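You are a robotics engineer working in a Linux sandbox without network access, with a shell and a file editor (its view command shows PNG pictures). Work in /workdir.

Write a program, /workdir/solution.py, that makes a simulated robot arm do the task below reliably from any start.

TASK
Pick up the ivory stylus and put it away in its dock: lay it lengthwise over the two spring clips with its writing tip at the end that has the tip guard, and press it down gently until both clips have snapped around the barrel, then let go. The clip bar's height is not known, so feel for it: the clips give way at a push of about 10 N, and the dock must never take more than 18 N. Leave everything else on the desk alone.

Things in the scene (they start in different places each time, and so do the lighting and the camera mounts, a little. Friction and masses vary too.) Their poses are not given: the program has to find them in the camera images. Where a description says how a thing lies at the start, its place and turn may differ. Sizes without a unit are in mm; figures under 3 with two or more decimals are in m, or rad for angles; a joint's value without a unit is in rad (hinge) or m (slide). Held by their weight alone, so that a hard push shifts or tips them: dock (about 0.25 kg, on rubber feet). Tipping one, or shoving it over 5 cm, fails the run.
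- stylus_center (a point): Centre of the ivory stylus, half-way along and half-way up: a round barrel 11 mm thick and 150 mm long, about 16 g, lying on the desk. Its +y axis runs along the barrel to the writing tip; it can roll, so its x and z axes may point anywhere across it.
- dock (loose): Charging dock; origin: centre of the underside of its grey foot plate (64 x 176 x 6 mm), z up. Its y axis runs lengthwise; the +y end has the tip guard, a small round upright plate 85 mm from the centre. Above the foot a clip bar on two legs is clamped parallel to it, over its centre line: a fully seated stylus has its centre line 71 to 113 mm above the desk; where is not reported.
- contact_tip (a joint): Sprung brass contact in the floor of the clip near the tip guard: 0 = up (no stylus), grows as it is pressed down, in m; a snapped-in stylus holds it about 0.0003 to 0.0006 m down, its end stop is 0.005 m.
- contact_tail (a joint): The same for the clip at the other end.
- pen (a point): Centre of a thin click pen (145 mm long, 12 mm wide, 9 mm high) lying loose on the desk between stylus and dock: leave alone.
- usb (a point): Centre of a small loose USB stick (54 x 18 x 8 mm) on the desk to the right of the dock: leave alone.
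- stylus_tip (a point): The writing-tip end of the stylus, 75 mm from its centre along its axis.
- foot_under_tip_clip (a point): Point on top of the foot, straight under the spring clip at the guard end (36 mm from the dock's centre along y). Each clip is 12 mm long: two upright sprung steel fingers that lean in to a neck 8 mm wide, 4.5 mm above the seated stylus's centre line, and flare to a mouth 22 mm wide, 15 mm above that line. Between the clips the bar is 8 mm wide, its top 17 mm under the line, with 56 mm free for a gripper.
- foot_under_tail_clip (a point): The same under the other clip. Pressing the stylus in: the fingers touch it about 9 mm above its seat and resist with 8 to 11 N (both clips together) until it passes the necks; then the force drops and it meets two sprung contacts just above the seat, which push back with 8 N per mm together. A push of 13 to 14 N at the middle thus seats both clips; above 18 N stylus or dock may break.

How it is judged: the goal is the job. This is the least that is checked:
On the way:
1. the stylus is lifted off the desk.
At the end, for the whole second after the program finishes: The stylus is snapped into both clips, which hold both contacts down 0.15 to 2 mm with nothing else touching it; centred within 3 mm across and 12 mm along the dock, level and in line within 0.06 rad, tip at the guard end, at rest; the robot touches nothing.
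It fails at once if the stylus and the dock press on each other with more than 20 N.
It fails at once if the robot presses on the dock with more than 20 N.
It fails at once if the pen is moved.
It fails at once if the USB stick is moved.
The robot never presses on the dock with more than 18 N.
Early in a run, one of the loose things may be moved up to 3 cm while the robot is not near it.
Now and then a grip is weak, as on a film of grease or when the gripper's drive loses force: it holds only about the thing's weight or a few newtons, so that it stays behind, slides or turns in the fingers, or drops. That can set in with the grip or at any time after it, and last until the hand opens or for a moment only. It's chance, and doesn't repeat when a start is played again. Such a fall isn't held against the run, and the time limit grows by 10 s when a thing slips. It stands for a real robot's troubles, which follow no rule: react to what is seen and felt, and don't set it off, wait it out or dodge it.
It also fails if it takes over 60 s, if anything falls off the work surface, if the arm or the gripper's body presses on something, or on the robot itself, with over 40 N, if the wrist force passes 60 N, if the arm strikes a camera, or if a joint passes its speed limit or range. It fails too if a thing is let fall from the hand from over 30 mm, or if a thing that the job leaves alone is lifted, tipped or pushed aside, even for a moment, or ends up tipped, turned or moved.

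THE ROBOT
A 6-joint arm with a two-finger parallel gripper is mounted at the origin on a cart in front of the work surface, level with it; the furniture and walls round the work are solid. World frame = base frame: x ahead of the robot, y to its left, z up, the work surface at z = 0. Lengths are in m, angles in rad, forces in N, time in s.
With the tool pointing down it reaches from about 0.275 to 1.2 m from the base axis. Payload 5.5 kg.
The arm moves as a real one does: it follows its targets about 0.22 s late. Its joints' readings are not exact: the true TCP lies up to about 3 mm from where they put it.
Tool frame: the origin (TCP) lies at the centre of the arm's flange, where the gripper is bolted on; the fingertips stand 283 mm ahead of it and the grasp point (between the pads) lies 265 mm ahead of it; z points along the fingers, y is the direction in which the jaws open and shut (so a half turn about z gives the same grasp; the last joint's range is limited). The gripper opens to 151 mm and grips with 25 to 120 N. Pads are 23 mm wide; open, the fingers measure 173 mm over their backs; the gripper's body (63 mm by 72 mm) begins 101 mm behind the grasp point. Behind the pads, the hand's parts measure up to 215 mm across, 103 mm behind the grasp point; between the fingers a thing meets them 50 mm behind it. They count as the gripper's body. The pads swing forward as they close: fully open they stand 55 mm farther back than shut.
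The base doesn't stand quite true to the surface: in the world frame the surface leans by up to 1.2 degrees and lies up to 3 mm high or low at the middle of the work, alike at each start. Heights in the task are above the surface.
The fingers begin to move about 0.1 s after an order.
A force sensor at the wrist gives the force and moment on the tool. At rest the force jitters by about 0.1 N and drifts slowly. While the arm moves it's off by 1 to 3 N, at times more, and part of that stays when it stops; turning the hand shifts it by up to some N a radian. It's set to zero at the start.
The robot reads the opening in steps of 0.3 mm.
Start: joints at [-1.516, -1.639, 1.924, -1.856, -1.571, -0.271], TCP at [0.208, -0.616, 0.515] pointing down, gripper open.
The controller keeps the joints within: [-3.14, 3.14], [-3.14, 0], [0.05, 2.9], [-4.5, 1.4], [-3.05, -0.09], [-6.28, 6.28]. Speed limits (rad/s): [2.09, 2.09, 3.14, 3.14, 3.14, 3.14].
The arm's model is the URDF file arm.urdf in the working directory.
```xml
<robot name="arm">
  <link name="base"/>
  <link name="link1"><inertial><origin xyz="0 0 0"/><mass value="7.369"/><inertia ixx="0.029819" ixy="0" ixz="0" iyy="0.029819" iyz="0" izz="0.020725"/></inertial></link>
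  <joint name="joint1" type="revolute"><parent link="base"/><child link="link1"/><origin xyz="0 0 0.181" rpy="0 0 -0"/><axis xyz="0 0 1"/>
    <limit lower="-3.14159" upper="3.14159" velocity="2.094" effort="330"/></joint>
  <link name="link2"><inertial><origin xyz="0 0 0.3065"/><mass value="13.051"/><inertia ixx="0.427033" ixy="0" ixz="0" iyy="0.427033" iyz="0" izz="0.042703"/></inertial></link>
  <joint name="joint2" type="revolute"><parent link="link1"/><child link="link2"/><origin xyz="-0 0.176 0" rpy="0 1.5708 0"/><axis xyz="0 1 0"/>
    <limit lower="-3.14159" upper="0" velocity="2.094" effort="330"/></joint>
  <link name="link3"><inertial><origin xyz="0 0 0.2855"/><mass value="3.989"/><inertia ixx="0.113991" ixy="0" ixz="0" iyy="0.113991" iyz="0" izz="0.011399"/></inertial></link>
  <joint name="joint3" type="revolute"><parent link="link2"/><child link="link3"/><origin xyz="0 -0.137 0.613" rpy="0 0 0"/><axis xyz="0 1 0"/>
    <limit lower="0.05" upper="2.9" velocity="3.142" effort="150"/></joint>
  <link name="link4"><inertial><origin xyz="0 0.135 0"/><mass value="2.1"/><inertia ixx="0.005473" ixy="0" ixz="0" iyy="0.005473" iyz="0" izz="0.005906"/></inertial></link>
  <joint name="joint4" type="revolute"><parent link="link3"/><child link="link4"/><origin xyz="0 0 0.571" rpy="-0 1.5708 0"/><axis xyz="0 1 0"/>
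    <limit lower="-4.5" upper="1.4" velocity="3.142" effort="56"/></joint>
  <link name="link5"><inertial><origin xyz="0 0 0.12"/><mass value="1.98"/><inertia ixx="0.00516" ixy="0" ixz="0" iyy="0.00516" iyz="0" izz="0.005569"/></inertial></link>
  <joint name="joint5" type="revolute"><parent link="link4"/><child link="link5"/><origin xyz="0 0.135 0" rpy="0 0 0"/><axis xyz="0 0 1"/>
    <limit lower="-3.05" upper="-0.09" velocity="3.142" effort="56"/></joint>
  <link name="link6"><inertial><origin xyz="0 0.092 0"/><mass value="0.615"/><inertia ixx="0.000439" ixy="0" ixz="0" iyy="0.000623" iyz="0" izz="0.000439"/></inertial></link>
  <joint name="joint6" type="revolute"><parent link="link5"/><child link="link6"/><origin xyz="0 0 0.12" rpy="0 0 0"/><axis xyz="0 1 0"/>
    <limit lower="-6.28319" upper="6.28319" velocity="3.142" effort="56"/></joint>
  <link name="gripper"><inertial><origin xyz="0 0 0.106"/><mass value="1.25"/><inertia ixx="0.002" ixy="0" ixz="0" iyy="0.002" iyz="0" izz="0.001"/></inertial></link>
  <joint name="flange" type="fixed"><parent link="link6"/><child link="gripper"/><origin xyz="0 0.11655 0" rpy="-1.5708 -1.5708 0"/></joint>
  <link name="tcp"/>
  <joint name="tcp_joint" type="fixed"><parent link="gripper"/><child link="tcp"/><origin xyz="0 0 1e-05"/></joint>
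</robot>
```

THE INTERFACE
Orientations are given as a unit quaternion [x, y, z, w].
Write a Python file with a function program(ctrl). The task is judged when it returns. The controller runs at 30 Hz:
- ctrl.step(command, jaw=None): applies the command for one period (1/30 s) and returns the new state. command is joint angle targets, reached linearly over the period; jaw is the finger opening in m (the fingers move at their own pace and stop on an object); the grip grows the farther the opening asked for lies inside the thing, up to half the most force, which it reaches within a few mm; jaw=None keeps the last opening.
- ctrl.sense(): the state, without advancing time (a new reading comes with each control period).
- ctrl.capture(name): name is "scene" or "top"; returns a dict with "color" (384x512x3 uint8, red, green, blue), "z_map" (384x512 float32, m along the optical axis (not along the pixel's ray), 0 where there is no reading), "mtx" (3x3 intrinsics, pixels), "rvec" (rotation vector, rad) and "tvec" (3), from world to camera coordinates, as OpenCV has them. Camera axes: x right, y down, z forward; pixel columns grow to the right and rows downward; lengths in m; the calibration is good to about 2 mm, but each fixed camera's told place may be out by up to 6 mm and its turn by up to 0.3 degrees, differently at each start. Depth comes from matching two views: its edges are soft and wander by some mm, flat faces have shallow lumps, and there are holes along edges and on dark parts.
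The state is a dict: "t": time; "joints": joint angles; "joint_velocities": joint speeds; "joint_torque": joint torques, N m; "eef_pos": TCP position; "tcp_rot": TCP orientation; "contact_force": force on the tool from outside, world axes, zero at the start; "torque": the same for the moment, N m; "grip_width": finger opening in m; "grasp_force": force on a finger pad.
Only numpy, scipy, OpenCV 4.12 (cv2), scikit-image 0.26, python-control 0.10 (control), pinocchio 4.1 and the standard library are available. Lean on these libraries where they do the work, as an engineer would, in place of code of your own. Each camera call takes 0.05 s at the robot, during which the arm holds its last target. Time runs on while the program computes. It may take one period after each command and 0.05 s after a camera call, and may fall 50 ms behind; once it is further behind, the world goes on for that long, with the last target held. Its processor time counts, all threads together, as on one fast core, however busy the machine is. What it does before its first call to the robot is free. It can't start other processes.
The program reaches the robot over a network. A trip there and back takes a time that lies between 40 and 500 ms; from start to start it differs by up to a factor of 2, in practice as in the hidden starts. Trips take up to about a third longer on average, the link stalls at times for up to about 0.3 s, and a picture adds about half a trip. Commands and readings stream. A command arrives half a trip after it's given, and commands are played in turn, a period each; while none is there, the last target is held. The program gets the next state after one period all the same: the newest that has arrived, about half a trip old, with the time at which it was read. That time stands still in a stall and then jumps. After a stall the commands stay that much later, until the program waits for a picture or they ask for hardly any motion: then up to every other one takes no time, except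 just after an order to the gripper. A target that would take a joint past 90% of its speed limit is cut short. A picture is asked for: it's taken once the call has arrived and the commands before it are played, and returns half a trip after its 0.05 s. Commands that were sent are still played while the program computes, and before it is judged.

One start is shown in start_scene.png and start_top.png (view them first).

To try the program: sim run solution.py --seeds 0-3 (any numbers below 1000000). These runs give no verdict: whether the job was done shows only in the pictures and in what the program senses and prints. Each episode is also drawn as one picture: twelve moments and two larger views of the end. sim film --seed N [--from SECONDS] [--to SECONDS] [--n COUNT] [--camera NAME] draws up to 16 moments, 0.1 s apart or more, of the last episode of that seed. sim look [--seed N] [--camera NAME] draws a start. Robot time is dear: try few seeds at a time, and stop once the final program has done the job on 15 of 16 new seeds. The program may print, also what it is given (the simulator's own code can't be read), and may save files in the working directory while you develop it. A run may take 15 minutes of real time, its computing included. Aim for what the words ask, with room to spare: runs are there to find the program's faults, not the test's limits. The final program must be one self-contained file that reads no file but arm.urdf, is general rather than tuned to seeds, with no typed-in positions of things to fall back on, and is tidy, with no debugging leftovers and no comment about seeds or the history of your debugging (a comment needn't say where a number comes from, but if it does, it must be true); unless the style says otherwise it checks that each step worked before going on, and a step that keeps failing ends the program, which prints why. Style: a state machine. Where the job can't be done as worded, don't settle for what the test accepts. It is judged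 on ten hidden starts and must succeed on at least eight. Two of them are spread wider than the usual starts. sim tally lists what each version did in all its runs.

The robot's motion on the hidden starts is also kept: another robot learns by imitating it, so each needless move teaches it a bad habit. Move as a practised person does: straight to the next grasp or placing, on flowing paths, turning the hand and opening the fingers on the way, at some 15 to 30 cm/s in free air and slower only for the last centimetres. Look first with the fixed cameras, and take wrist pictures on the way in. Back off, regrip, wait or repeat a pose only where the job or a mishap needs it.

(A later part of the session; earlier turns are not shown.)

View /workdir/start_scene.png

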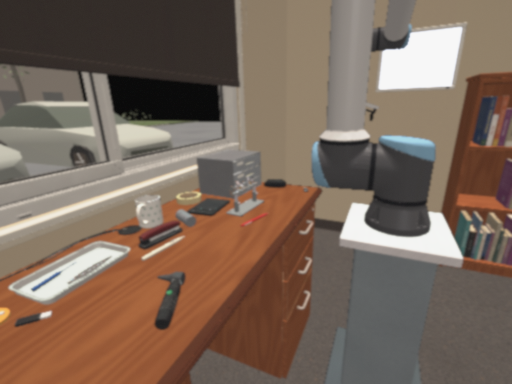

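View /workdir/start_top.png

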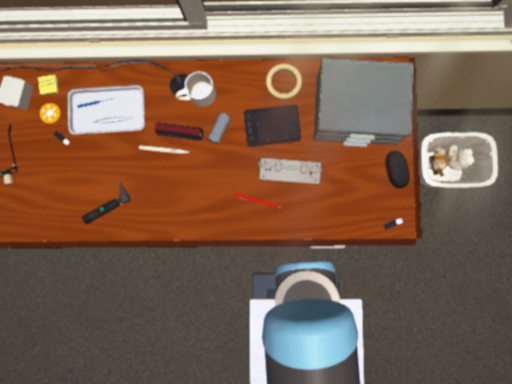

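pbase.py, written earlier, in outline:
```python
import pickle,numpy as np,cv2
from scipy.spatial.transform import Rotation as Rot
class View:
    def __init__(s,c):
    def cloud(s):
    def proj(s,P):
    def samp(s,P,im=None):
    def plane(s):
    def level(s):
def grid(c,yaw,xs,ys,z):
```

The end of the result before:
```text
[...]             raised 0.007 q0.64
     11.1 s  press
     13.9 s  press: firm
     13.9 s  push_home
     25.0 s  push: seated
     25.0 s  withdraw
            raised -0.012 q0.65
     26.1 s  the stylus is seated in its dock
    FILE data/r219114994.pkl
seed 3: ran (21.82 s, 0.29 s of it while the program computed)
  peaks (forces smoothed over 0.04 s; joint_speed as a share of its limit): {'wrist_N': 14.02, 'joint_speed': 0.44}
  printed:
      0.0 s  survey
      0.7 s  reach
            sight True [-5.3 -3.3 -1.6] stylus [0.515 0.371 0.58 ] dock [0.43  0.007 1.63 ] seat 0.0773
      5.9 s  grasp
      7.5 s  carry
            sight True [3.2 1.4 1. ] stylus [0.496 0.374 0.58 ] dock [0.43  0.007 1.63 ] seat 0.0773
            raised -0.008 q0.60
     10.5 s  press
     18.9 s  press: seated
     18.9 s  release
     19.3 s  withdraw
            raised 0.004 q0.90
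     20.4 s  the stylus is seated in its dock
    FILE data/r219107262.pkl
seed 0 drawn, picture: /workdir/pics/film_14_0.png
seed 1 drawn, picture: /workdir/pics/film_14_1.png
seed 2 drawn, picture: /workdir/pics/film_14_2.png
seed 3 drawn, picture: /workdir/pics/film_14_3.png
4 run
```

```bash
cd /workdir; cat > pl.py <<'E'
import pickle,numpy as np,sys
np.set_printoptions(precision=2,suppress=True,linewidth=170)
d=pickle.load(open(f'data/run{sys.argv[1]}.pkl','rb'));t0,t1,k=float(sys.argv[2]),float(sys.argv[3]),int(sys.argv[4])
L=[s for s in d['log'] if t0<=s['t']<=t1];z=np.mean([s['w'] for s in L[:5]],0)
for s in L[::k]:
    y=s['dock'][2];A=np.array([[np.cos(y),np.sin(y),0],[-np.sin(y),np.cos(y),0],[0,0,1]]);w=s['w']-z;o=np.r_[s['dock'][:2],s['seat']]
    print(s['ph'][:6],'%.2f'%s['t'],'cmd',A@(s['pose'][:3]-o)*1e3,'tip',A@(s['tip']-o)*1e3,'F',A@w[:3],'M',A@w[3:],'%.1f %.1f'%(s['grip_width']*1e3,s['grasp_force']))
E
python pl.py 0 9.8 20 6; echo; python pl.py 1 10.3 27 6; echo; python pl.py 2 11.1 25.2 6;
```

```bash
cd /workdir; cat > vp.py <<'E'
import pickle,sys
from pbase import *
rows=[]
for f in sys.argv[1:]:
    d=pickle.load(open(f'data/run{f}.pkl','rb'));r=[]
    dock=np.r_[d['log'][-1]['dock'][:2],.07]
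    P=[p for p in d['pics'] if p[1] not in('survey','reach')]
    for n,ph,c,s in (P[:2]+P[-3:])[:5]:
        v=View(c);u,w=v.proj(dock).astype(int);r.append(cv2.resize(v.rgb[w-35:w+35,u-35:u+35,::-1].astype('u1'),None,fx=5,fy=5,interpolation=cv2.INTER_CUBIC))
    r+=[r[0]*0]*(5-len(r));rows.append(np.hstack(r))
cv2.imwrite('pics/a.png',np.vstack(rows))
E
python vp.py 0 1 2 3; for s in 0 1 2; do python pl.py $s 6.2 8 3; echo; done
```

View /workdir/pics/a.png

```text
press 9.86 cmd [ 1.02  0.94 36.97] tip [ 1.19  0.95 37.03] F [-0.05  0.25 -0.09] M [-0.   -0.01 -0.  ] 10.0 11.3
press 10.06 cmd [ 1.01  0.94 36.97] tip [ 1.05  0.95 36.97] F [ 0.33 -0.23  0.1 ] M [-0.   -0.01 -0.  ] 10.0 11.3
press 10.26 cmd [-0.21  0.48 34.76] tip [ 1.02  0.95 36.96] F [0.08 0.16 0.1 ] M [0.01 0.01 0.01] 10.0 11.3
press 10.46 cmd [-1.37  0.05 25.18] tip [ 0.64  0.77 36.44] F [ 0.17 -0.01  0.28] M [ 0.01 -0.02 -0.  ] 10.0 11.3
press 10.66 cmd [-1.5   0.   14.79] tip [-0.62  0.23 31.54] F [-0.17 -0.63  0.49] M [-0.01  0.    0.  ] 10.0 11.3
press 10.86 cmd [-1.5   0.   11.06] tip [-1.3   0.03 22.04] F [-0.18  0.06 -0.05] M [-0.  0.  0.] 10.0 11.3
press 11.06 cmd [-1.5  -0.   10.97] tip [-1.45  0.08 14.2 ] F [ 0.08 -0.26 -0.25] M [ 0.01 -0.01  0.  ] 10.0 11.3
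press 11.26 cmd [-1.5  -0.   10.25] tip [-1.48  0.05 11.58] F [-0.21  0.13 -0.09] M [ 0.01 -0.    0.  ] 10.0 11.3
press 11.46 cmd [-1.5  -0.    9.08] tip [-1.49  0.01 10.87] F [ 0.07 -0.16  0.02] M [ 0.03  0.   -0.  ] 10.0 11.3
press 11.66 cmd [-1.5  -0.    8.16] tip [-1.49  0.01  9.88] F [-0.01  0.    0.19] M [-0.01  0.    0.02] 10.0 11.3
press 11.86 cmd [-1.5  -0.    7.11] tip [-1.49  0.01  8.86] F [0.26 0.08 0.23] M [0.01 0.   0.01] 10.0 11.3
press 12.06 cmd [-1.5  -0.    6.11] tip [-1.49  0.01  7.86] F [ 0.31 -0.15 -0.09] M [-0.   -0.   -0.01] 10.0 11.3
press 12.26 cmd [-1.5 -0.   5.1] tip [-1.49  0.01  6.85] F [ 0.37 -0.06 -0.01] M [-0.   -0.01 -0.01] 10.0 11.3
press 12.46 cmd [-1.5  -0.    4.08] tip [-1.49  0.01  5.84] F [0.24 0.33 0.01] M [0.02 0.   0.01] 10.0 11.3
press 12.66 cmd [-1.5  -0.    3.08] tip [-1.49  0.01  4.82] F [ 0.39 -0.21  0.35] M [ 0.   -0.02 -0.01] 10.0 11.3
press 12.86 cmd [-1.5  -0.    2.07] tip [-1.5   0.01  3.81] F [ 0.16  0.04 -0.09] M [-0.  0. -0.] 10.0 11.3
press 13.06 cmd [-1.5  -0.    1.07] tip [-1.5   0.01  2.81] F [ 0.14 -0.1  -0.05] M [-0.    0.01 -0.02] 10.0 11.3
press 13.26 cmd [-1.5   0.    0.11] tip [-1.5   0.01  1.82] F [0.22 0.72 1.5 ] M [ 0.34 -0.02 -0.  ] 10.0 11.5
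press 13.46 cmd [-1.5   0.12 -0.75] tip [-1.51 -0.    0.85] F [0.19 1.11 1.53] M [ 0.37  0.01 -0.01] 10.0 11.7
press 13.66 cmd [-1.5   0.26 -1.69] tip [-1.52  0.03 -0.05] F [0.01 0.66 1.57] M [ 0.3  -0.   -0.01] 10.0 12.0
press 13.86 cmd [-1.5   0.36 -2.57] tip [-1.52  0.12 -0.94] F [-0.08  0.74  1.52] M [ 0.21  0.   -0.02] 10.0 12.2
press 14.06 cmd [-1.5   0.41 -3.45] tip [-1.53  0.2  -1.82] F [0.27 0.5  1.67] M [ 0.13  0.01 -0.04] 10.0 12.4
press 14.26 cmd [-1.5   0.42 -4.33] tip [-1.53  0.26 -2.69] F [-0.    0.28  1.5 ] M [ 0.08  0.03 -0.04] 10.0 12.7
press 14.46 cmd [-1.5   0.42 -5.23] tip [-1.52  0.3  -3.57] F [ 0.02 -0.05  1.4 ] M [-0.01  0.01 -0.04] 10.0 11.5
press 14.66 cmd [-1.5   0.42 -6.12] tip [-1.52  0.31 -4.46] F [-0.01  0.24  1.35] M [-0.02 -0.01 -0.05] 10.0 11.5
press 14.86 cmd [-1.5   0.42 -7.  ] tip [-1.52  0.31 -5.35] F [-0.04  0.1   1.31] M [-0.01 -0.   -0.04] 10.0 11.5
press 15.06 cmd [-1.5   0.42 -7.89] tip [-1.52  0.31 -6.24] F [0.41 0.14 1.39] M [-0.01 -0.01 -0.05] 10.0 11.5
press 15.26 cmd [-1.5   0.42 -8.76] tip [-1.52  0.31 -7.12] F [0.02 0.13 1.38] M [-0.   -0.   -0.03] 10.0 11.5
press 15.46 cmd [-1.5   0.5  -9.11] tip [-1.58 -0.05 -7.61] F [0.64 1.7  8.95] M [ 0.69 -0.18 -0.01] 5.3 65.6
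press 15.66 cmd [-1.5   0.81 -9.36] tip [-1.61 -0.06 -8.3 ] F [0.18 1.42 7.8 ] M [ 0.64 -0.06 -0.02] 5.3 65.6
press 15.86 cmd [-1.5   1.06 -9.8 ] tip [-1.64  0.07 -8.56] F [0.03 1.01 7.68] M [ 0.4   0.01 -0.02] 5.3 65.5
press 16.06 cmd [ -1.5    1.18 -10.15] tip [-1.64  0.27 -8.92] F [-0.02 -0.04  7.28] M [ 0.09  0.06 -0.02] 5.3 65.4
press 16.26 cmd [ -1.5    1.19 -10.58] tip [-1.63  0.44 -9.28] F [ 0.15 -0.59  6.21] M [-0.18  0.   -0.04] 5.3 65.3
press 16.46 cmd [ -1.5    1.12 -11.03] tip [-1.63  0.54 -9.7 ] F [-0.07 -0.91  5.94] M [-0.33  0.02 -0.02] 5.3 65.3
press 16.66 cmd [ -1.5    0.99 -11.58] tip [ -1.61   0.57 -10.17] F [ 0.09 -0.99  5.03] M [-0.39  0.   -0.03] 5.3 65.1
press 16.86 cmd [ -1.5    0.84 -12.21] tip [ -1.58   0.58 -10.75] F [ 0.13 -1.12  4.02] M [-0.4  -0.   -0.03] 5.3 65.0
press 17.06 cmd [ -1.5    0.68 -12.98] tip [ -1.55   0.58 -11.43] F [ 0.22 -1.14  2.43] M [-0.41 -0.02 -0.02] 5.3 64.7
press 17.26 cmd [ -1.5    0.52 -13.88] tip [ -1.55   0.55 -12.24] F [ 0.08 -1.03  0.98] M [-0.39  0.02 -0.02] 5.3 64.5
press 17.46 cmd [ -1.5    0.36 -14.95] tip [ -1.52   0.54 -13.17] F [-0.   -0.91 -0.79] M [-0.39  0.03 -0.04] 5.3 64.3
press 17.66 cmd [ -1.5    0.22 -16.12] tip [ -1.49   0.52 -14.25] F [ 0.05 -0.43 -1.97] M [-0.26  0.04 -0.04] 5.3 64.1
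press 17.86 cmd [ -1.5    0.14 -17.17] tip [ -1.49   0.32 -15.28] F [0.53 0.09 0.81] M [ 0.01 -0.06 -0.06] 5.3 64.5
press 18.06 cmd [ -1.5    0.27 -17.39] tip [ -1.55  -0.08 -16.08] F [0.52 1.9  7.43] M [ 0.77 -0.18  0.  ] 5.3 65.5
press 18.26 cmd [ -1.5    0.66 -17.55] tip [ -1.6   -0.39 -16.52] F [ 0.73  2.38 10.72] M [ 0.97 -0.27  0.01] 5.3 66.0
press 18.46 cmd [ -1.5    1.07 -17.62] tip [ -1.64  -0.32 -16.66] F [ 0.68  1.82 11.41] M [ 0.68 -0.25  0.02] 5.3 66.1
press 18.66 cmd [ -1.5    1.3  -17.68] tip [ -1.65  -0.16 -16.66] F [ 0.76 -0.11 11.01] M [ 0.02 -0.24  0.01] 5.3 66.1
press 18.86 cmd [ -1.5    1.24 -17.74] tip [ -1.66  -0.01 -16.62] F [ 1.01 -1.49 11.02] M [-0.61 -0.31  0.01] 5.3 66.1
press 19.06 cmd [ -1.5    0.95 -17.8 ] tip [ -1.66   0.04 -16.63] F [ 0.78 -1.86 11.16] M [-0.78 -0.32  0.01] 5.3 66.1
press 19.26 cmd [ -1.5    0.64 -17.86] tip [ -1.64  -0.03 -16.7 ] F [ 1.07 -1.   11.43] M [-0.43 -0.38  0.02] 5.3 66.1
press 19.46 cmd [ -1.5    0.54 -17.92] tip [ -1.62  -0.18 -16.83] F [ 1.27  0.64 12.52] M [ 0.21 -0.48  0.02] 5.3 66.2
releas 19.66 cmd [ -1.5    0.54 -16.42] tip [ -1.62  -0.3  -16.95] F [ 1.45  1.96 13.27] M [ 0.72 -0.45  0.  ] 5.3 66.3
withdr 19.86 cmd [ -1.5    0.54 -16.4 ] tip [ -1.5    0.53 -17.23] F [ 0.1  -0.01  0.23] M [ 0.02 -0.01 -0.01] 26.6 0.0

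press 10.32 cmd [ 0.69 -1.63 37.54] tip [ 0.77 -1.62 37.55] F [-0.09  0.01  0.09] M [ 0.02 -0.    0.  ] 4.5 57.3
press 10.53 cmd [ 0.65 -1.6  37.49] tip [ 0.71 -1.62 37.53] F [ 0.04  0.28 -0.08] M [-0. -0. -0.] 4.5 57.3
press 10.72 cmd [-0.66 -0.62 34.11] tip [ 0.7  -1.62 37.52] F [-0.15  0.07 -0.18] M [-0.02  0.   -0.01] 4.5 57.3
press 10.93 cmd [-1.44 -0.05 23.55] tip [ 0.35 -1.41 36.99] F [-0.06 -0.09  0.3 ] M [-0.01 -0.01  0.01] 4.5 57.3
press 11.12 cmd [-1.5  -0.   13.65] tip [-0.78 -0.66 31.99] F [-0.02 -0.03  0.11] M [-0.01  0.03 -0.  ] 4.5 57.3
press 11.32 cmd [-1.5  -0.   11.01] tip [-1.35 -0.16 22.25] F [ 0.26 -0.08 -0.05] M [-0.   -0.02 -0.01] 4.5 57.3
press 11.53 cmd [-1.5  -0.   10.96] tip [-1.42  0.04 14.28] F [-0.26  0.16 -0.55] M [-0.   -0.02  0.01] 4.5 57.3
press 11.72 cmd [-1.5  -0.   10.23] tip [-1.46  0.05 11.57] F [-0.22  0.25 -0.01] M [-0.01 -0.01 -0.02] 4.5 57.3
press 11.93 cmd [-1.5  -0.    9.09] tip [-1.49  0.01 10.94] F [-0.13  0.1   0.13] M [-0.03 -0.01  0.  ] 4.5 57.3
press 12.12 cmd [-1.5  -0.    8.27] tip [-1.49  0.01 10.04] F [-0.33 -0.11 -0.16] M [-0.01 -0.    0.01] 4.5 57.3
press 12.32 cmd [-1.5  -0.    7.28] tip [-1.48  0.01  9.06] F [-0.13 -0.1   0.01] M [-0.   -0.02 -0.01] 4.5 57.3
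press 12.53 cmd [-1.5  -0.    6.37] tip [-1.49  0.01  8.13] F [-0.13  0.17  0.18] M [ 0.01 -0.    0.01] 4.5 57.3
press 12.72 cmd [-1.5  -0.    5.43] tip [-1.48  0.01  7.18] F [-0.05  0.21  0.12] M [ 0.   -0.03  0.  ] 4.5 57.3
press 12.93 cmd [-1.5  -0.    4.48] tip [-1.48  0.01  6.25] F [-0.18  0.02  0.23] M [-0.01  0.01  0.01] 4.5 57.3
press 13.12 cmd [-1.5  -0.    3.54] tip [-1.49  0.01  5.32] F [ 0.12 -0.15  0.27] M [-0.01  0.   -0.01] 4.5 57.3
press 13.32 cmd [-1.5  -0.    2.61] tip [-1.49  0.01  4.38] F [ 0.02 -0.12 -0.03] M [ 0.   -0.02  0.01] 4.5 57.3
press 13.53 cmd [-1.5   0.    1.72] tip [-1.52  0.02  3.47] F [0.13 0.97 1.51] M [ 0.37  0.01 -0.03] 4.5 57.4
press 13.72 cmd [-1.5   0.27  1.11] tip [-1.6   0.05  2.6 ] F [0.07 2.57 3.52] M [ 1.    0.03 -0.05] 4.5 57.7
press 13.93 cmd [-1.5   0.79  0.61] tip [-1.71  0.02  1.97] F [0.53 3.43 6.5 ] M [ 1.36 -0.18 -0.03] 4.5 58.0
press 14.12 cmd [-1.5   1.44  0.22] tip [-1.78  0.22  1.43] F [0.42 2.84 7.95] M [ 1.21 -0.16 -0.05] 4.5 58.1
press 14.32 cmd [-1.5   1.91 -0.11] tip [-1.83  0.53  1.09] F [0.55 1.35 7.95] M [ 0.54 -0.2  -0.04] 4.5 58.0
press 14.53 cmd [-1.5   2.05 -0.46] tip [-1.87  0.94  0.8 ] F [ 0.61 -0.19  7.41] M [-0.17 -0.2  -0.06] 4.5 58.1
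press 14.72 cmd [-1.5   1.95 -0.77] tip [-1.9   1.22  0.53] F [ 0.41 -1.45  7.11] M [-0.62 -0.17 -0.04] 4.5 58.1
press 14.93 cmd [-1.5   1.66 -1.1 ] tip [-1.92  1.31  0.21] F [ 0.   -1.79  6.79] M [-0.76 -0.09 -0.03] 4.5 58.1
press 15.12 cmd [-1.5   1.34 -1.5 ] tip [-1.87  1.23 -0.16] F [ 0.09 -1.46  6.48] M [-0.63 -0.11 -0.05] 4.5 58.1
press 15.32 cmd [-1.5   1.09 -1.97] tip [-1.86  1.08 -0.59] F [-0.25 -0.99  5.47] M [-0.39  0.04 -0.05] 4.5 58.0
press 15.53 cmd [-1.5   0.96 -2.56] tip [-1.81  0.93 -1.12] F [-0.4  -0.25  4.27] M [-0.16  0.13 -0.04] 4.5 57.9
press 15.72 cmd [-1.5   0.95 -3.26] tip [-1.74  0.83 -1.73] F [-0.67  0.05  3.11] M [-0.02  0.14 -0.05] 4.5 57.8
press 15.93 cmd [-1.5   0.95 -4.09] tip [-1.66  0.82 -2.45] F [-0.26  0.09  1.45] M [-0.05  0.12 -0.03] 4.5 57.7
press 16.12 cmd [-1.5   0.94 -5.  ] tip [-1.58  0.87 -3.27] F [-0.35 -0.07  0.03] M [-0.15  0.11 -0.03] 4.5 57.6
press 16.32 cmd [-1.5   0.89 -6.05] tip [-1.49  0.94 -4.21] F [-0.28 -0.7  -1.06] M [-0.28  0.09 -0.04] 4.5 57.5
press 16.52 cmd [-1.5   0.78 -7.16] tip [-1.43  0.99 -5.23] F [-0.2  -0.56 -2.43] M [-0.32  0.05 -0.05] 4.5 57.4
press 16.73 cmd [-1.5   0.66 -8.07] tip [-1.47  0.85 -6.18] F [0.89 0.39 1.85] M [ 0.08 -0.29 -0.07] 4.5 57.7
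press 16.93 cmd [-1.5   0.73 -8.26] tip [-1.69  0.5  -6.92] F [1.11 1.55 7.55] M [ 0.58 -0.45 -0.01] 4.5 58.2
press 17.12 cmd [-1.5   0.99 -8.39] tip [-1.85  0.22 -7.37] F [ 1.72  2.07 10.77] M [ 0.77 -0.64  0.01] 4.5 58.4
press 17.32 cmd [-1.5   1.34 -8.48] tip [-1.92  0.26 -7.55] F [ 1.87  2.09 11.77] M [ 0.75 -0.74  0.01] 4.5 58.5
press 17.52 cmd [-1.5   1.62 -8.54] tip [-1.93  0.36 -7.59] F [ 1.87  0.58 12.19] M [ 0.24 -0.8  -0.02] 4.5 58.5
press 17.73 cmd [-1.5   1.65 -8.6 ] tip [-1.95  0.5  -7.58] F [ 2.5  -1.03 11.91] M [-0.47 -0.92 -0.01] 4.5 58.5
press 17.93 cmd [-1.5   1.46 -8.66] tip [-2.03  0.65 -7.58] F [ 1.63 -1.24 11.82] M [-0.58 -0.68  0.01] 4.5 58.5
press 18.12 cmd [-1.5   1.22 -8.72] tip [-2.02  0.63 -7.62] F [ 1.78 -1.15 12.15] M [-0.49 -0.75  0.01] 4.5 58.5
push_h 18.32 cmd [-1.5   1.12 -8.75] tip [-1.99  0.54 -7.72] F [ 2.19 -0.01 12.91] M [-0.06 -0.88  0.  ] 4.5 58.5
push_h 18.52 cmd [-1.5   1.12 -8.75] tip [-1.98  0.44 -7.82] F [ 1.86  0.77 11.49] M [ 0.27 -0.72 -0.  ] 7.4 35.0
push_h 18.73 cmd [-1.5   1.12 -8.51] tip [-1.5   1.14 -8.73] F [-0.04  0.12  0.14] M [-0.02 -0.01 -0.  ] 27.1 0.0
push_h 18.93 cmd [-1.5   1.04 -1.9 ] tip [-1.5   1.13 -8.74] F [-0.07 -0.09  0.19] M [-0.   -0.02  0.01] 27.1 0.0
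push_h 19.12 cmd [-1.5   0.51 14.71] tip [-1.46  1.19 -7.39] F [-0.37  0.51 -0.58] M [-0.02 -0.01  0.  ] 27.1 0.0
push_h 19.32 cmd [-1.5   0.05 25.34] tip [-1.44  1.    1.28] F [-0.48  0.17 -0.26] M [-0.01 -0.   -0.02] 27.1 0.0
push_h 19.52 cmd [-1.5 -0.  26.5] tip [-1.59  0.33 15.53] F [-0.47  0.22  0.21] M [-0.   -0.01 -0.  ] 27.1 0.0
push_h 19.73 cmd [-1.5 -0.  26.5] tip [-1.6  -0.02 23.96] F [0.08 0.29 0.28] M [-0.   -0.02  0.  ] 27.1 0.0
push_h 19.93 cmd [-1.5 -0.  26.5] tip [-1.54 -0.04 26.07] F [-0.16  0.08 -0.35] M [-0.03  0.    0.01] 24.5 0.0
push_h 20.12 cmd [-1.5 -0.  26.5] tip [-1.5  -0.   26.43] F [-0.04  0.26  0.09] M [-0.02  0.    0.01] 0.0 0.0
push_h 20.32 cmd [-1.5  -0.   26.49] tip [-1.5  -0.   26.49] F [-0.01  0.16  0.12] M [ 0.01 -0.    0.  ] 0.0 0.0
push_h 20.52 cmd [-1.5   0.   24.61] tip [-1.5 -0.  26.5] F [-0.12 -0.01 -0.02] M [-0.02  0.01  0.  ] 0.0 0.0
push_h 20.73 cmd [-1.5   0.   20.88] tip [-1.52 -0.02 26.22] F [-0.29  0.32  0.15] M [-0.01 -0.02  0.01] 0.0 0.0
push_h 20.93 cmd [-1.5  -0.   20.49] tip [-1.52 -0.02 23.77] F [-0.32  0.13  0.13] M [ 0.02 -0.   -0.  ] 0.0 0.0
push_h 21.12 cmd [-1.5  -0.   19.94] tip [-1.48  0.02 21.29] F [-0.04  0.06  0.15] M [-0.01 -0.01 -0.  ] -0.0 0.0
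push_h 21.32 cmd [-1.5  -0.   18.77] tip [-1.5   0.   20.57] F [-0.14 -0.01  0.15] M [0.   0.01 0.  ] 0.0 0.0
push_h 21.52 cmd [-1.5  -0.   17.98] tip [-1.51 -0.01 19.75] F [-0.03  0.07  0.24] M [-0.01 -0.01  0.01] 0.0 0.0
push_h 21.73 cmd [-1.5 -0.  17. ] tip [-1.5   0.   18.76] F [-0.32  0.33  0.42] M [-0.02 -0.01  0.02] -0.0 0.0
push_h 21.93 cmd [-1.5 -0.  16.1] tip [-1.5  -0.   17.87] F [-0.22  0.21  0.08] M [-0.01 -0.01  0.  ] -0.0 0.0
push_h 22.12 cmd [-1.5  -0.   15.16] tip [-1.5  -0.   16.97] F [ 0.07 -0.    0.09] M [ 0.   -0.01  0.  ] 0.0 0.0
push_h 22.32 cmd [-1.5  -0.   14.25] tip [-1.5 -0.  16. ] F [ 0.11  0.06 -0.08] M [ 0.   -0.    0.01] -0.0 0.0
push_h 22.52 cmd [-1.5  -0.   13.33] tip [-1.5  -0.   15.08] F [-0.2   0.29  0.4 ] M [-0.   -0.02  0.01] 0.0 0.0
push_h 22.73 cmd [-1.5  -0.   12.41] tip [-1.5   0.   14.15] F [-0.17 -0.12  0.26] M [-0.01 -0.01  0.  ] 0.0 0.0
push_h 22.93 cmd [-1.5  -0.   11.48] tip [-1.5  -0.   13.24] F [-0.15 -0.13  0.34] M [-0.01 -0.01 -0.02] 0.0 0.0
push_h 23.12 cmd [-1.5  -0.   10.56] tip [-1.5   0.   12.32] F [0.08 0.18 0.26] M [-0.01 -0.02  0.01] 0.0 0.0
push_h 23.32 cmd [-1.5  -0.    9.64] tip [-1.5 -0.  11.4] F [0.06 0.28 0.22] M [-0.01 -0.02 -0.  ] 0.0 0.0
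push_h 23.52 cmd [-1.5  -0.    8.71] tip [-1.5   0.   10.47] F [-0.01  0.05  0.35] M [-0.01 -0.    0.  ] -0.0 0.0
push_h 23.72 cmd [-1.5  -0.    7.78] tip [-1.5  -0.    9.59] F [-0.1   0.19  0.15] M [-0.01 -0.02  0.01] -0.0 0.0
push_h 23.93 cmd [-1.5  -0.    6.87] tip [-1.5  -0.    8.63] F [-0.1   0.04  0.19] M [-0.02 -0.01  0.  ] 0.0 0.0
push_h 24.12 cmd [-1.5  -0.    5.93] tip [-1.5  -0.    7.71] F [-0.27  0.08  0.35] M [0.   0.01 0.02] 0.0 0.0
push_h 24.32 cmd [-1.5  -0.    5.02] tip [-1.5  -0.    6.82] F [-0.37  0.2   0.14] M [-0.   -0.02  0.01] 0.0 0.0
push_h 24.52 cmd [-1.5  -0.    4.08] tip [-1.5  -0.    5.85] F [-0.02 -0.16 -0.03] M [-0.  0. -0.] 0.0 0.0
push_h 24.73 cmd [-1.5  -0.    3.14] tip [-1.5  -0.    4.93] F [ 0.1  -0.12  0.35] M [-0.02 -0.    0.01] 0.0 0.0
push_h 24.93 cmd [-1.5  -0.    2.23] tip [-1.5  -0.    3.99] F [0.07 0.13 0.1 ] M [0.   0.01 0.02] -0.0 0.0
push_h 25.12 cmd [-1.5  -0.    1.31] tip [-1.5  -0.    3.07] F [-0.02  0.04  0.15] M [ 0. -0.  0.] 0.0 0.0
push_h 25.32 cmd [-1.5  -0.    0.39] tip [-1.5  -0.    2.14] F [-0.2  -0.27  0.3 ] M [-0.01 -0.01 -0.  ] 0.0 0.0
push_h 25.52 cmd [-1.5  -0.   -0.55] tip [-1.5  -0.    1.22] F [-0.06 -0.04  0.14] M [-0.01 -0.02 -0.  ] 0.0 0.0
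push_h 25.73 cmd [-1.5  -0.   -1.29] tip [-1.57 -0.1   0.43] F [0.74 0.55 4.16] M [ 0.27 -0.32 -0.02] 0.0 1.9
push_h 25.93 cmd [-1.5  -0.   -1.46] tip [-1.69 -0.41 -0.18] F [ 1.72 -0.24  8.03] M [ 0.07 -0.7   0.01] 0.0 3.9
push_h 26.12 cmd [-1.5  -0.   -1.61] tip [-1.79 -0.6  -0.52] F [ 2.15 -0.02 10.01] M [ 0.04 -0.95 -0.01] 0.0 5.0
push_h 26.32 cmd [-1.5 -0.  -1.7] tip [-1.84 -0.69 -0.7 ] F [ 2.43 -0.19 11.13] M [ 0.03 -0.99  0.  ] 0.0 5.5
push_h 26.52 cmd [-1.5  -0.   -1.76] tip [-1.86 -0.73 -0.8 ] F [ 2.66 -0.08 11.74] M [ 0.04 -1.08 -0.  ] 0.0 5.8
push_h 26.73 cmd [-1.5  -0.   -1.82] tip [-1.87 -0.76 -0.86] F [ 2.7   0.08 12.02] M [ 0.04 -1.13 -0.  ] 0.0 6.0
push_h 26.93 cmd [-1.5  -0.   -1.88] tip [-1.87 -0.78 -0.91] F [ 2.85  0.14 12.78] M [ 0.05 -1.2   0.01] 0.0 6.2

press 11.10 cmd [ 2.5   1.75 36.97] tip [ 2.57  1.8  36.98] F [ 0.05  0.01 -0.08] M [-0.01  0.02  0.  ] 4.5 57.2
press 11.30 cmd [ 2.49  1.75 36.96] tip [ 2.52  1.77 36.95] F [0.   0.03 0.  ] M [ 0.    0.   -0.01] 4.5 57.2
press 11.50 cmd [ 0.76  0.99 35.14] tip [ 2.51  1.77 36.95] F [-0.3   0.01  0.07] M [-0.01 -0.01  0.  ] 4.5 57.2
press 11.70 cmd [-1.28  0.1  25.55] tip [ 2.3   1.66 36.8 ] F [0.1  0.03 0.14] M [ 0.01 -0.01 -0.01] 4.5 57.2
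press 11.90 cmd [-1.5   0.   14.88] tip [ 0.51  0.79 33.71] F [-0.18  0.04  0.66] M [0.   0.02 0.01] 4.5 57.2
press 12.10 cmd [-1.5   0.   11.07] tip [-0.98  0.16 24.86] F [ 0.1  -0.07 -0.14] M [-0.    0.01 -0.  ] 4.5 57.2
press 12.30 cmd [-1.5  -0.   10.97] tip [-1.4   0.09 15.75] F [-0.03 -0.12 -0.12] M [-0.01  0.01  0.01] 4.5 57.2
press 12.50 cmd [-1.5  -0.   10.55] tip [-1.47  0.08 11.91] F [-0.42 -0.18 -0.31] M [ 0.01  0.02 -0.01] 4.5 57.2
press 12.70 cmd [-1.5  -0.    9.35] tip [-1.49  0.03 11.1 ] F [-0.33 -0.18  0.3 ] M [ 0.    0.01 -0.01] 4.5 57.2
press 12.90 cmd [-1.5  -0.    8.59] tip [-1.5   0.01 10.4 ] F [-0.01  0.08  0.04] M [-0.01  0.02 -0.01] 4.5 57.2
press 13.10 cmd [-1.5  -0.    7.61] tip [-1.49  0.02  9.39] F [ 0.07 -0.03  0.23] M [ 0.01  0.   -0.  ] 4.5 57.2
press 13.30 cmd [-1.5  -0.    6.72] tip [-1.49  0.02  8.54] F [0.03 0.27 0.27] M [0.01 0.02 0.02] 4.5 57.2
press 13.50 cmd [-1.5   0.03  5.87] tip [-1.49  0.08  7.58] F [-0.13  1.23  1.14] M [ 0.52 -0.01  0.02] 4.5 57.3
press 13.70 cmd [-1.5   0.27  5.14] tip [-1.5   0.01  6.79] F [0.05 2.51 5.34] M [ 1.01 -0.07  0.02] 4.5 57.7
press 13.90 cmd [-1.5   0.82  5.08] tip [-1.56 -0.43  6.52] F [ 0.85  4.13 13.68] M [ 1.74 -0.3   0.02] 4.5 58.5
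push_h 14.10 cmd [-1.5   0.82  5.08] tip [-1.64 -0.49  6.31] F [ 0.74  4.99 17.95] M [ 2.09 -0.3   0.  ] 4.5 58.8
push_h 14.30 cmd [-1.5   0.82  5.08] tip [-1.52  0.59  5.31] F [ 0.24 -0.07  0.03] M [ 0.05  0.   -0.  ] 20.3 0.0
push_h 14.50 cmd [-1.5   0.81  7.03] tip [-1.5   0.79  5.09] F [-0.18  0.03  0.17] M [ 0.01 -0.01 -0.01] 27.1 0.0
push_h 14.70 cmd [-1.5   0.52 17.98] tip [-1.5   0.83  5.21] F [ 0.06 -0.08  0.15] M [-0. -0. -0.] 27.1 0.0
push_h 14.90 cmd [-1.5   0.04 25.95] tip [-1.49  0.88  8.63] F [ 0.04 -0.01 -0.09] M [-0.    0.01  0.  ] 27.1 0.0
push_h 15.10 cmd [-1.5 -0.  26.5] tip [-1.51  0.41 18.16] F [0.31 0.86 0.49] M [ 0.   -0.    0.01] 27.1 0.0
push_h 15.30 cmd [-1.5 -0.  26.5] tip [-1.52  0.   24.6 ] F [0.11 0.03 0.37] M [ 0.01  0.   -0.02] 27.1 0.0
push_h 15.50 cmd [-1.5 -0.  26.5] tip [-1.51 -0.04 26.18] F [0.21 0.12 0.34] M [ 0.01 -0.02  0.01] 21.8 0.0
push_h 15.70 cmd [-1.5 -0.  26.5] tip [-1.5  -0.   26.45] F [ 0.09 -0.08  0.29] M [-0.01 -0.    0.01] 0.0 0.0
push_h 15.89 cmd [-1.5  -0.   26.45] tip [-1.5  -0.   26.49] F [-0.01  0.07  0.26] M [-0.   -0.   -0.01] 0.0 0.0
push_h 16.10 cmd [-1.5  -0.   23.88] tip [-1.5 -0.  26.5] F [0.06 0.03 0.24] M [0.01 0.01 0.  ] 0.0 0.0
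push_h 16.30 cmd [-1.5  -0.   20.66] tip [-1.5  -0.03 26.13] F [ 0.12 -0.1   0.53] M [0.   0.01 0.01] 0.0 0.0
push_h 16.50 cmd [-1.5  -0.   20.48] tip [-1.49 -0.02 23.5 ] F [-0.11 -0.37  0.12] M [-0.01 -0.    0.01] 0.0 0.0
push_h 16.70 cmd [-1.5  -0.   19.77] tip [-1.49  0.03 21.18] F [0.12 0.1  0.24] M [ 0.    0.01 -0.01] 0.0 0.0
push_h 16.90 cmd [-1.5  -0.   18.64] tip [-1.5  -0.   20.54] F [-0.17  0.    0.45] M [-0.01  0.    0.  ] 0.0 0.0
push_h 17.10 cmd [-1.5  -0.   17.86] tip [-1.5  -0.01 19.69] F [ 0.16 -0.01  0.07] M [-0.01  0.01 -0.01] -0.0 0.0
push_h 17.30 cmd [-1.5  -0.   16.89] tip [-1.5  -0.   18.71] F [-0.01  0.15  0.2 ] M [ 0.    0.01 -0.01] -0.0 0.0
push_h 17.50 cmd [-1.5  -0.   15.99] tip [-1.5  -0.   17.83] F [-0.05 -0.2  -0.01] M [-0.   -0.01 -0.  ] 0.0 0.0
push_h 17.70 cmd [-1.5  -0.   15.08] tip [-1.5  -0.   16.89] F [-0.13 -0.08 -0.11] M [-0.    0.01 -0.02] 0.0 0.0
push_h 17.90 cmd [-1.5  -0.   14.16] tip [-1.5  -0.   15.99] F [-0.07  0.24  0.19] M [ 0.    0.01 -0.  ] -0.0 0.0
push_h 18.10 cmd [-1.5  -0.   13.26] tip [-1.5  -0.   15.07] F [0.12 0.04 0.15] M [-0.01 -0.01  0.01] 0.0 0.0
push_h 18.30 cmd [-1.5  -0.   12.35] tip [-1.5  -0.   14.16] F [0.17 0.04 0.51] M [ 0.01  0.01 -0.01] 0.0 0.0
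push_h 18.50 cmd [-1.5  -0.   11.46] tip [-1.5  -0.   13.25] F [0.36 0.21 0.17] M [ 0.01 -0.   -0.01] 0.0 0.0
push_h 18.70 cmd [-1.5  -0.   10.52] tip [-1.5  -0.   12.34] F [-0.21 -0.07  0.34] M [ 0.  0. -0.] 0.0 0.0
push_h 18.90 cmd [-1.5  -0.    9.63] tip [-1.5  -0.   11.44] F [0.11 0.03 0.14] M [-0.01  0.    0.01] 0.0 0.0
push_h 18.97 cmd [-1.5  -0.    9.22] tip [-1.51 -0.07 11.19] F [0.42 0.23 2.55] M [ 0.1  -0.04 -0.01] 0.0 1.2
push_h 19.30 cmd [-1.5  -0.    9.09] tip [-1.56 -0.58 10.43] F [0.67 0.22 7.69] M [ 0.16 -0.22 -0.01] 0.0 3.7
push_h 19.50 cmd [-1.5  -0.    8.85] tip [-1.57 -0.71 10.1 ] F [ 0.61 -0.33  7.96] M [-0.06 -0.22  0.  ] -0.0 3.9
push_h 19.70 cmd [-1.5  -0.    8.59] tip [-1.59 -0.77  9.86] F [ 0.4  -0.44  8.12] M [-0.14 -0.17 -0.02] -0.0 4.0
push_h 19.90 cmd [-1.5  -0.    8.36] tip [-1.61 -0.79  9.62] F [ 0.28 -0.36  8.26] M [-0.18 -0.11 -0.01] -0.0 4.1
push_h 20.10 cmd [-1.5  -0.    8.09] tip [-1.62 -0.79  9.36] F [ 0.16 -0.58  7.88] M [-0.2  -0.06  0.  ] -0.0 3.9
push_h 20.30 cmd [-1.5  -0.    7.79] tip [-1.62 -0.77  9.1 ] F [-0.09 -0.55  7.66] M [-0.22 -0.02 -0.01] -0.0 3.8
push_h 20.50 cmd [-1.5  -0.    7.48] tip [-1.63 -0.74  8.8 ] F [-0.07 -0.66  7.18] M [-0.24  0.04  0.  ] -0.0 3.6
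push_h 20.70 cmd [-1.5 -0.   7.1] tip [-1.63 -0.69  8.46] F [-0.12 -0.7   6.43] M [-0.28  0.09 -0.02] -0.0 3.2
push_h 20.90 cmd [-1.5  -0.    6.61] tip [-1.63 -0.59  8.04] F [-0.9  -0.82  4.94] M [-0.32  0.17  0.  ] -0.0 2.3
push_h 21.10 cmd [-1.5  -0.    5.79] tip [-1.58 -0.29  7.38] F [ 0.1  -0.35  3.43] M [-0.11  0.06 -0.  ] -0.0 1.7
push_h 21.30 cmd [-1.5  -0.    5.45] tip [-1.57 -0.41  7.01] F [0.25 0.53 5.2 ] M [ 0.12 -0.05 -0.01] 0.0 2.5
push_h 21.50 cmd [-1.5  -0.    4.97] tip [-1.53 -0.44  6.36] F [ 0.71 -0.02  5.33] M [ 0.06 -0.25 -0.01] 0.0 2.5
push_h 21.70 cmd [-1.5  -0.    4.41] tip [-1.51 -0.42  5.89] F [ 0.64 -0.08  5.23] M [ 0.   -0.33 -0.01] 0.0 2.3
push_h 21.90 cmd [-1.5  -0.    3.86] tip [-1.49 -0.39  5.36] F [ 0.64 -0.27  4.24] M [-0.05 -0.38 -0.01] -0.0 2.0
push_h 22.10 cmd [-1.5  -0.    3.12] tip [-1.47 -0.29  4.72] F [ 0.68 -0.61  2.32] M [-0.19 -0.35 -0.  ] -0.0 1.0
push_h 22.30 cmd [-1.5  -0.    2.15] tip [-1.5  -0.02  3.9 ] F [ 0.13 -0.19  0.35] M [ 0.02 -0.01  0.  ] -0.0 0.0
push_h 22.50 cmd [-1.5  -0.    1.27] tip [-1.5  -0.    3.14] F [-0.3   0.13  0.2 ] M [-0.01 -0.01 -0.  ] 0.0 0.0
push_h 22.70 cmd [-1.5  -0.    0.55] tip [-1.52 -0.12  2.34] F [-0.03  0.68  3.89] M [ 0.29 -0.03  0.01] 0.0 1.7
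push_h 22.90 cmd [-1.5  -0.    0.39] tip [-1.55 -0.48  1.81] F [0.3  0.39 7.13] M [ 0.12 -0.19 -0.01] 0.0 3.4
push_h 23.10 cmd [-1.5  -0.    0.22] tip [-1.58 -0.75  1.42] F [ 0.76 -0.05  9.18] M [ 0.02 -0.27 -0.  ] 0.0 4.5
push_h 23.30 cmd [-1.5  -0.    0.12] tip [-1.58 -0.88  1.26] F [ 0.74 -0.22 10.23] M [-0.01 -0.31 -0.01] -0.0 4.9
push_h 23.50 cmd [-1.5  -0.    0.06] tip [-1.59 -0.95  1.15] F [ 0.73  0.07 11.08] M [-0.04 -0.35 -0.01] -0.0 5.2
push_h 23.69 cmd [-1.5 -0.   0. ] tip [-1.59 -0.99  1.09] F [ 0.69 -0.04 11.19] M [-0.05 -0.36 -0.02] -0.0 5.4
push_h 23.90 cmd [-1.5  -0.   -0.06] tip [-1.59 -1.02  1.04] F [ 0.77 -0.05 11.53] M [-0.07 -0.39 -0.01] -0.0 5.5
push_h 24.10 cmd [-1.5  -0.   -0.12] tip [-1.6  -1.05  1.  ] F [ 0.73 -0.32 11.57] M [-0.08 -0.4   0.  ] -0.0 5.7
push_h 24.30 cmd [-1.5  -0.   -0.18] tip [-1.6  -1.07  0.96] F [ 0.97 -0.19 12.  ] M [-0.07 -0.39  0.01] -0.0 5.8
push_h 24.50 cmd [-1.5  -0.   -0.24] tip [-1.6  -1.09  0.92] F [ 0.77 -0.32 12.18] M [-0.08 -0.42  0.01] -0.0 5.9
push_h 24.70 cmd [-1.5 -0.  -0.3] tip [-1.6  -1.11  0.88] F [ 1.06 -0.48 12.31] M [-0.07 -0.42 -0.01] -0.0 6.0
push_h 24.90 cmd [-1.5  -0.   -0.36] tip [-1.6  -1.13  0.84] F [ 0.95 -0.19 12.65] M [-0.09 -0.42  0.01] -0.0 6.1
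withdr 25.09 cmd [-1.5  -0.    0.71] tip [-1.6  -1.15  0.8 ] F [ 0.7  -0.32 13.05] M [-0.08 -0.42 -0.  ] -0.0 6.2
```

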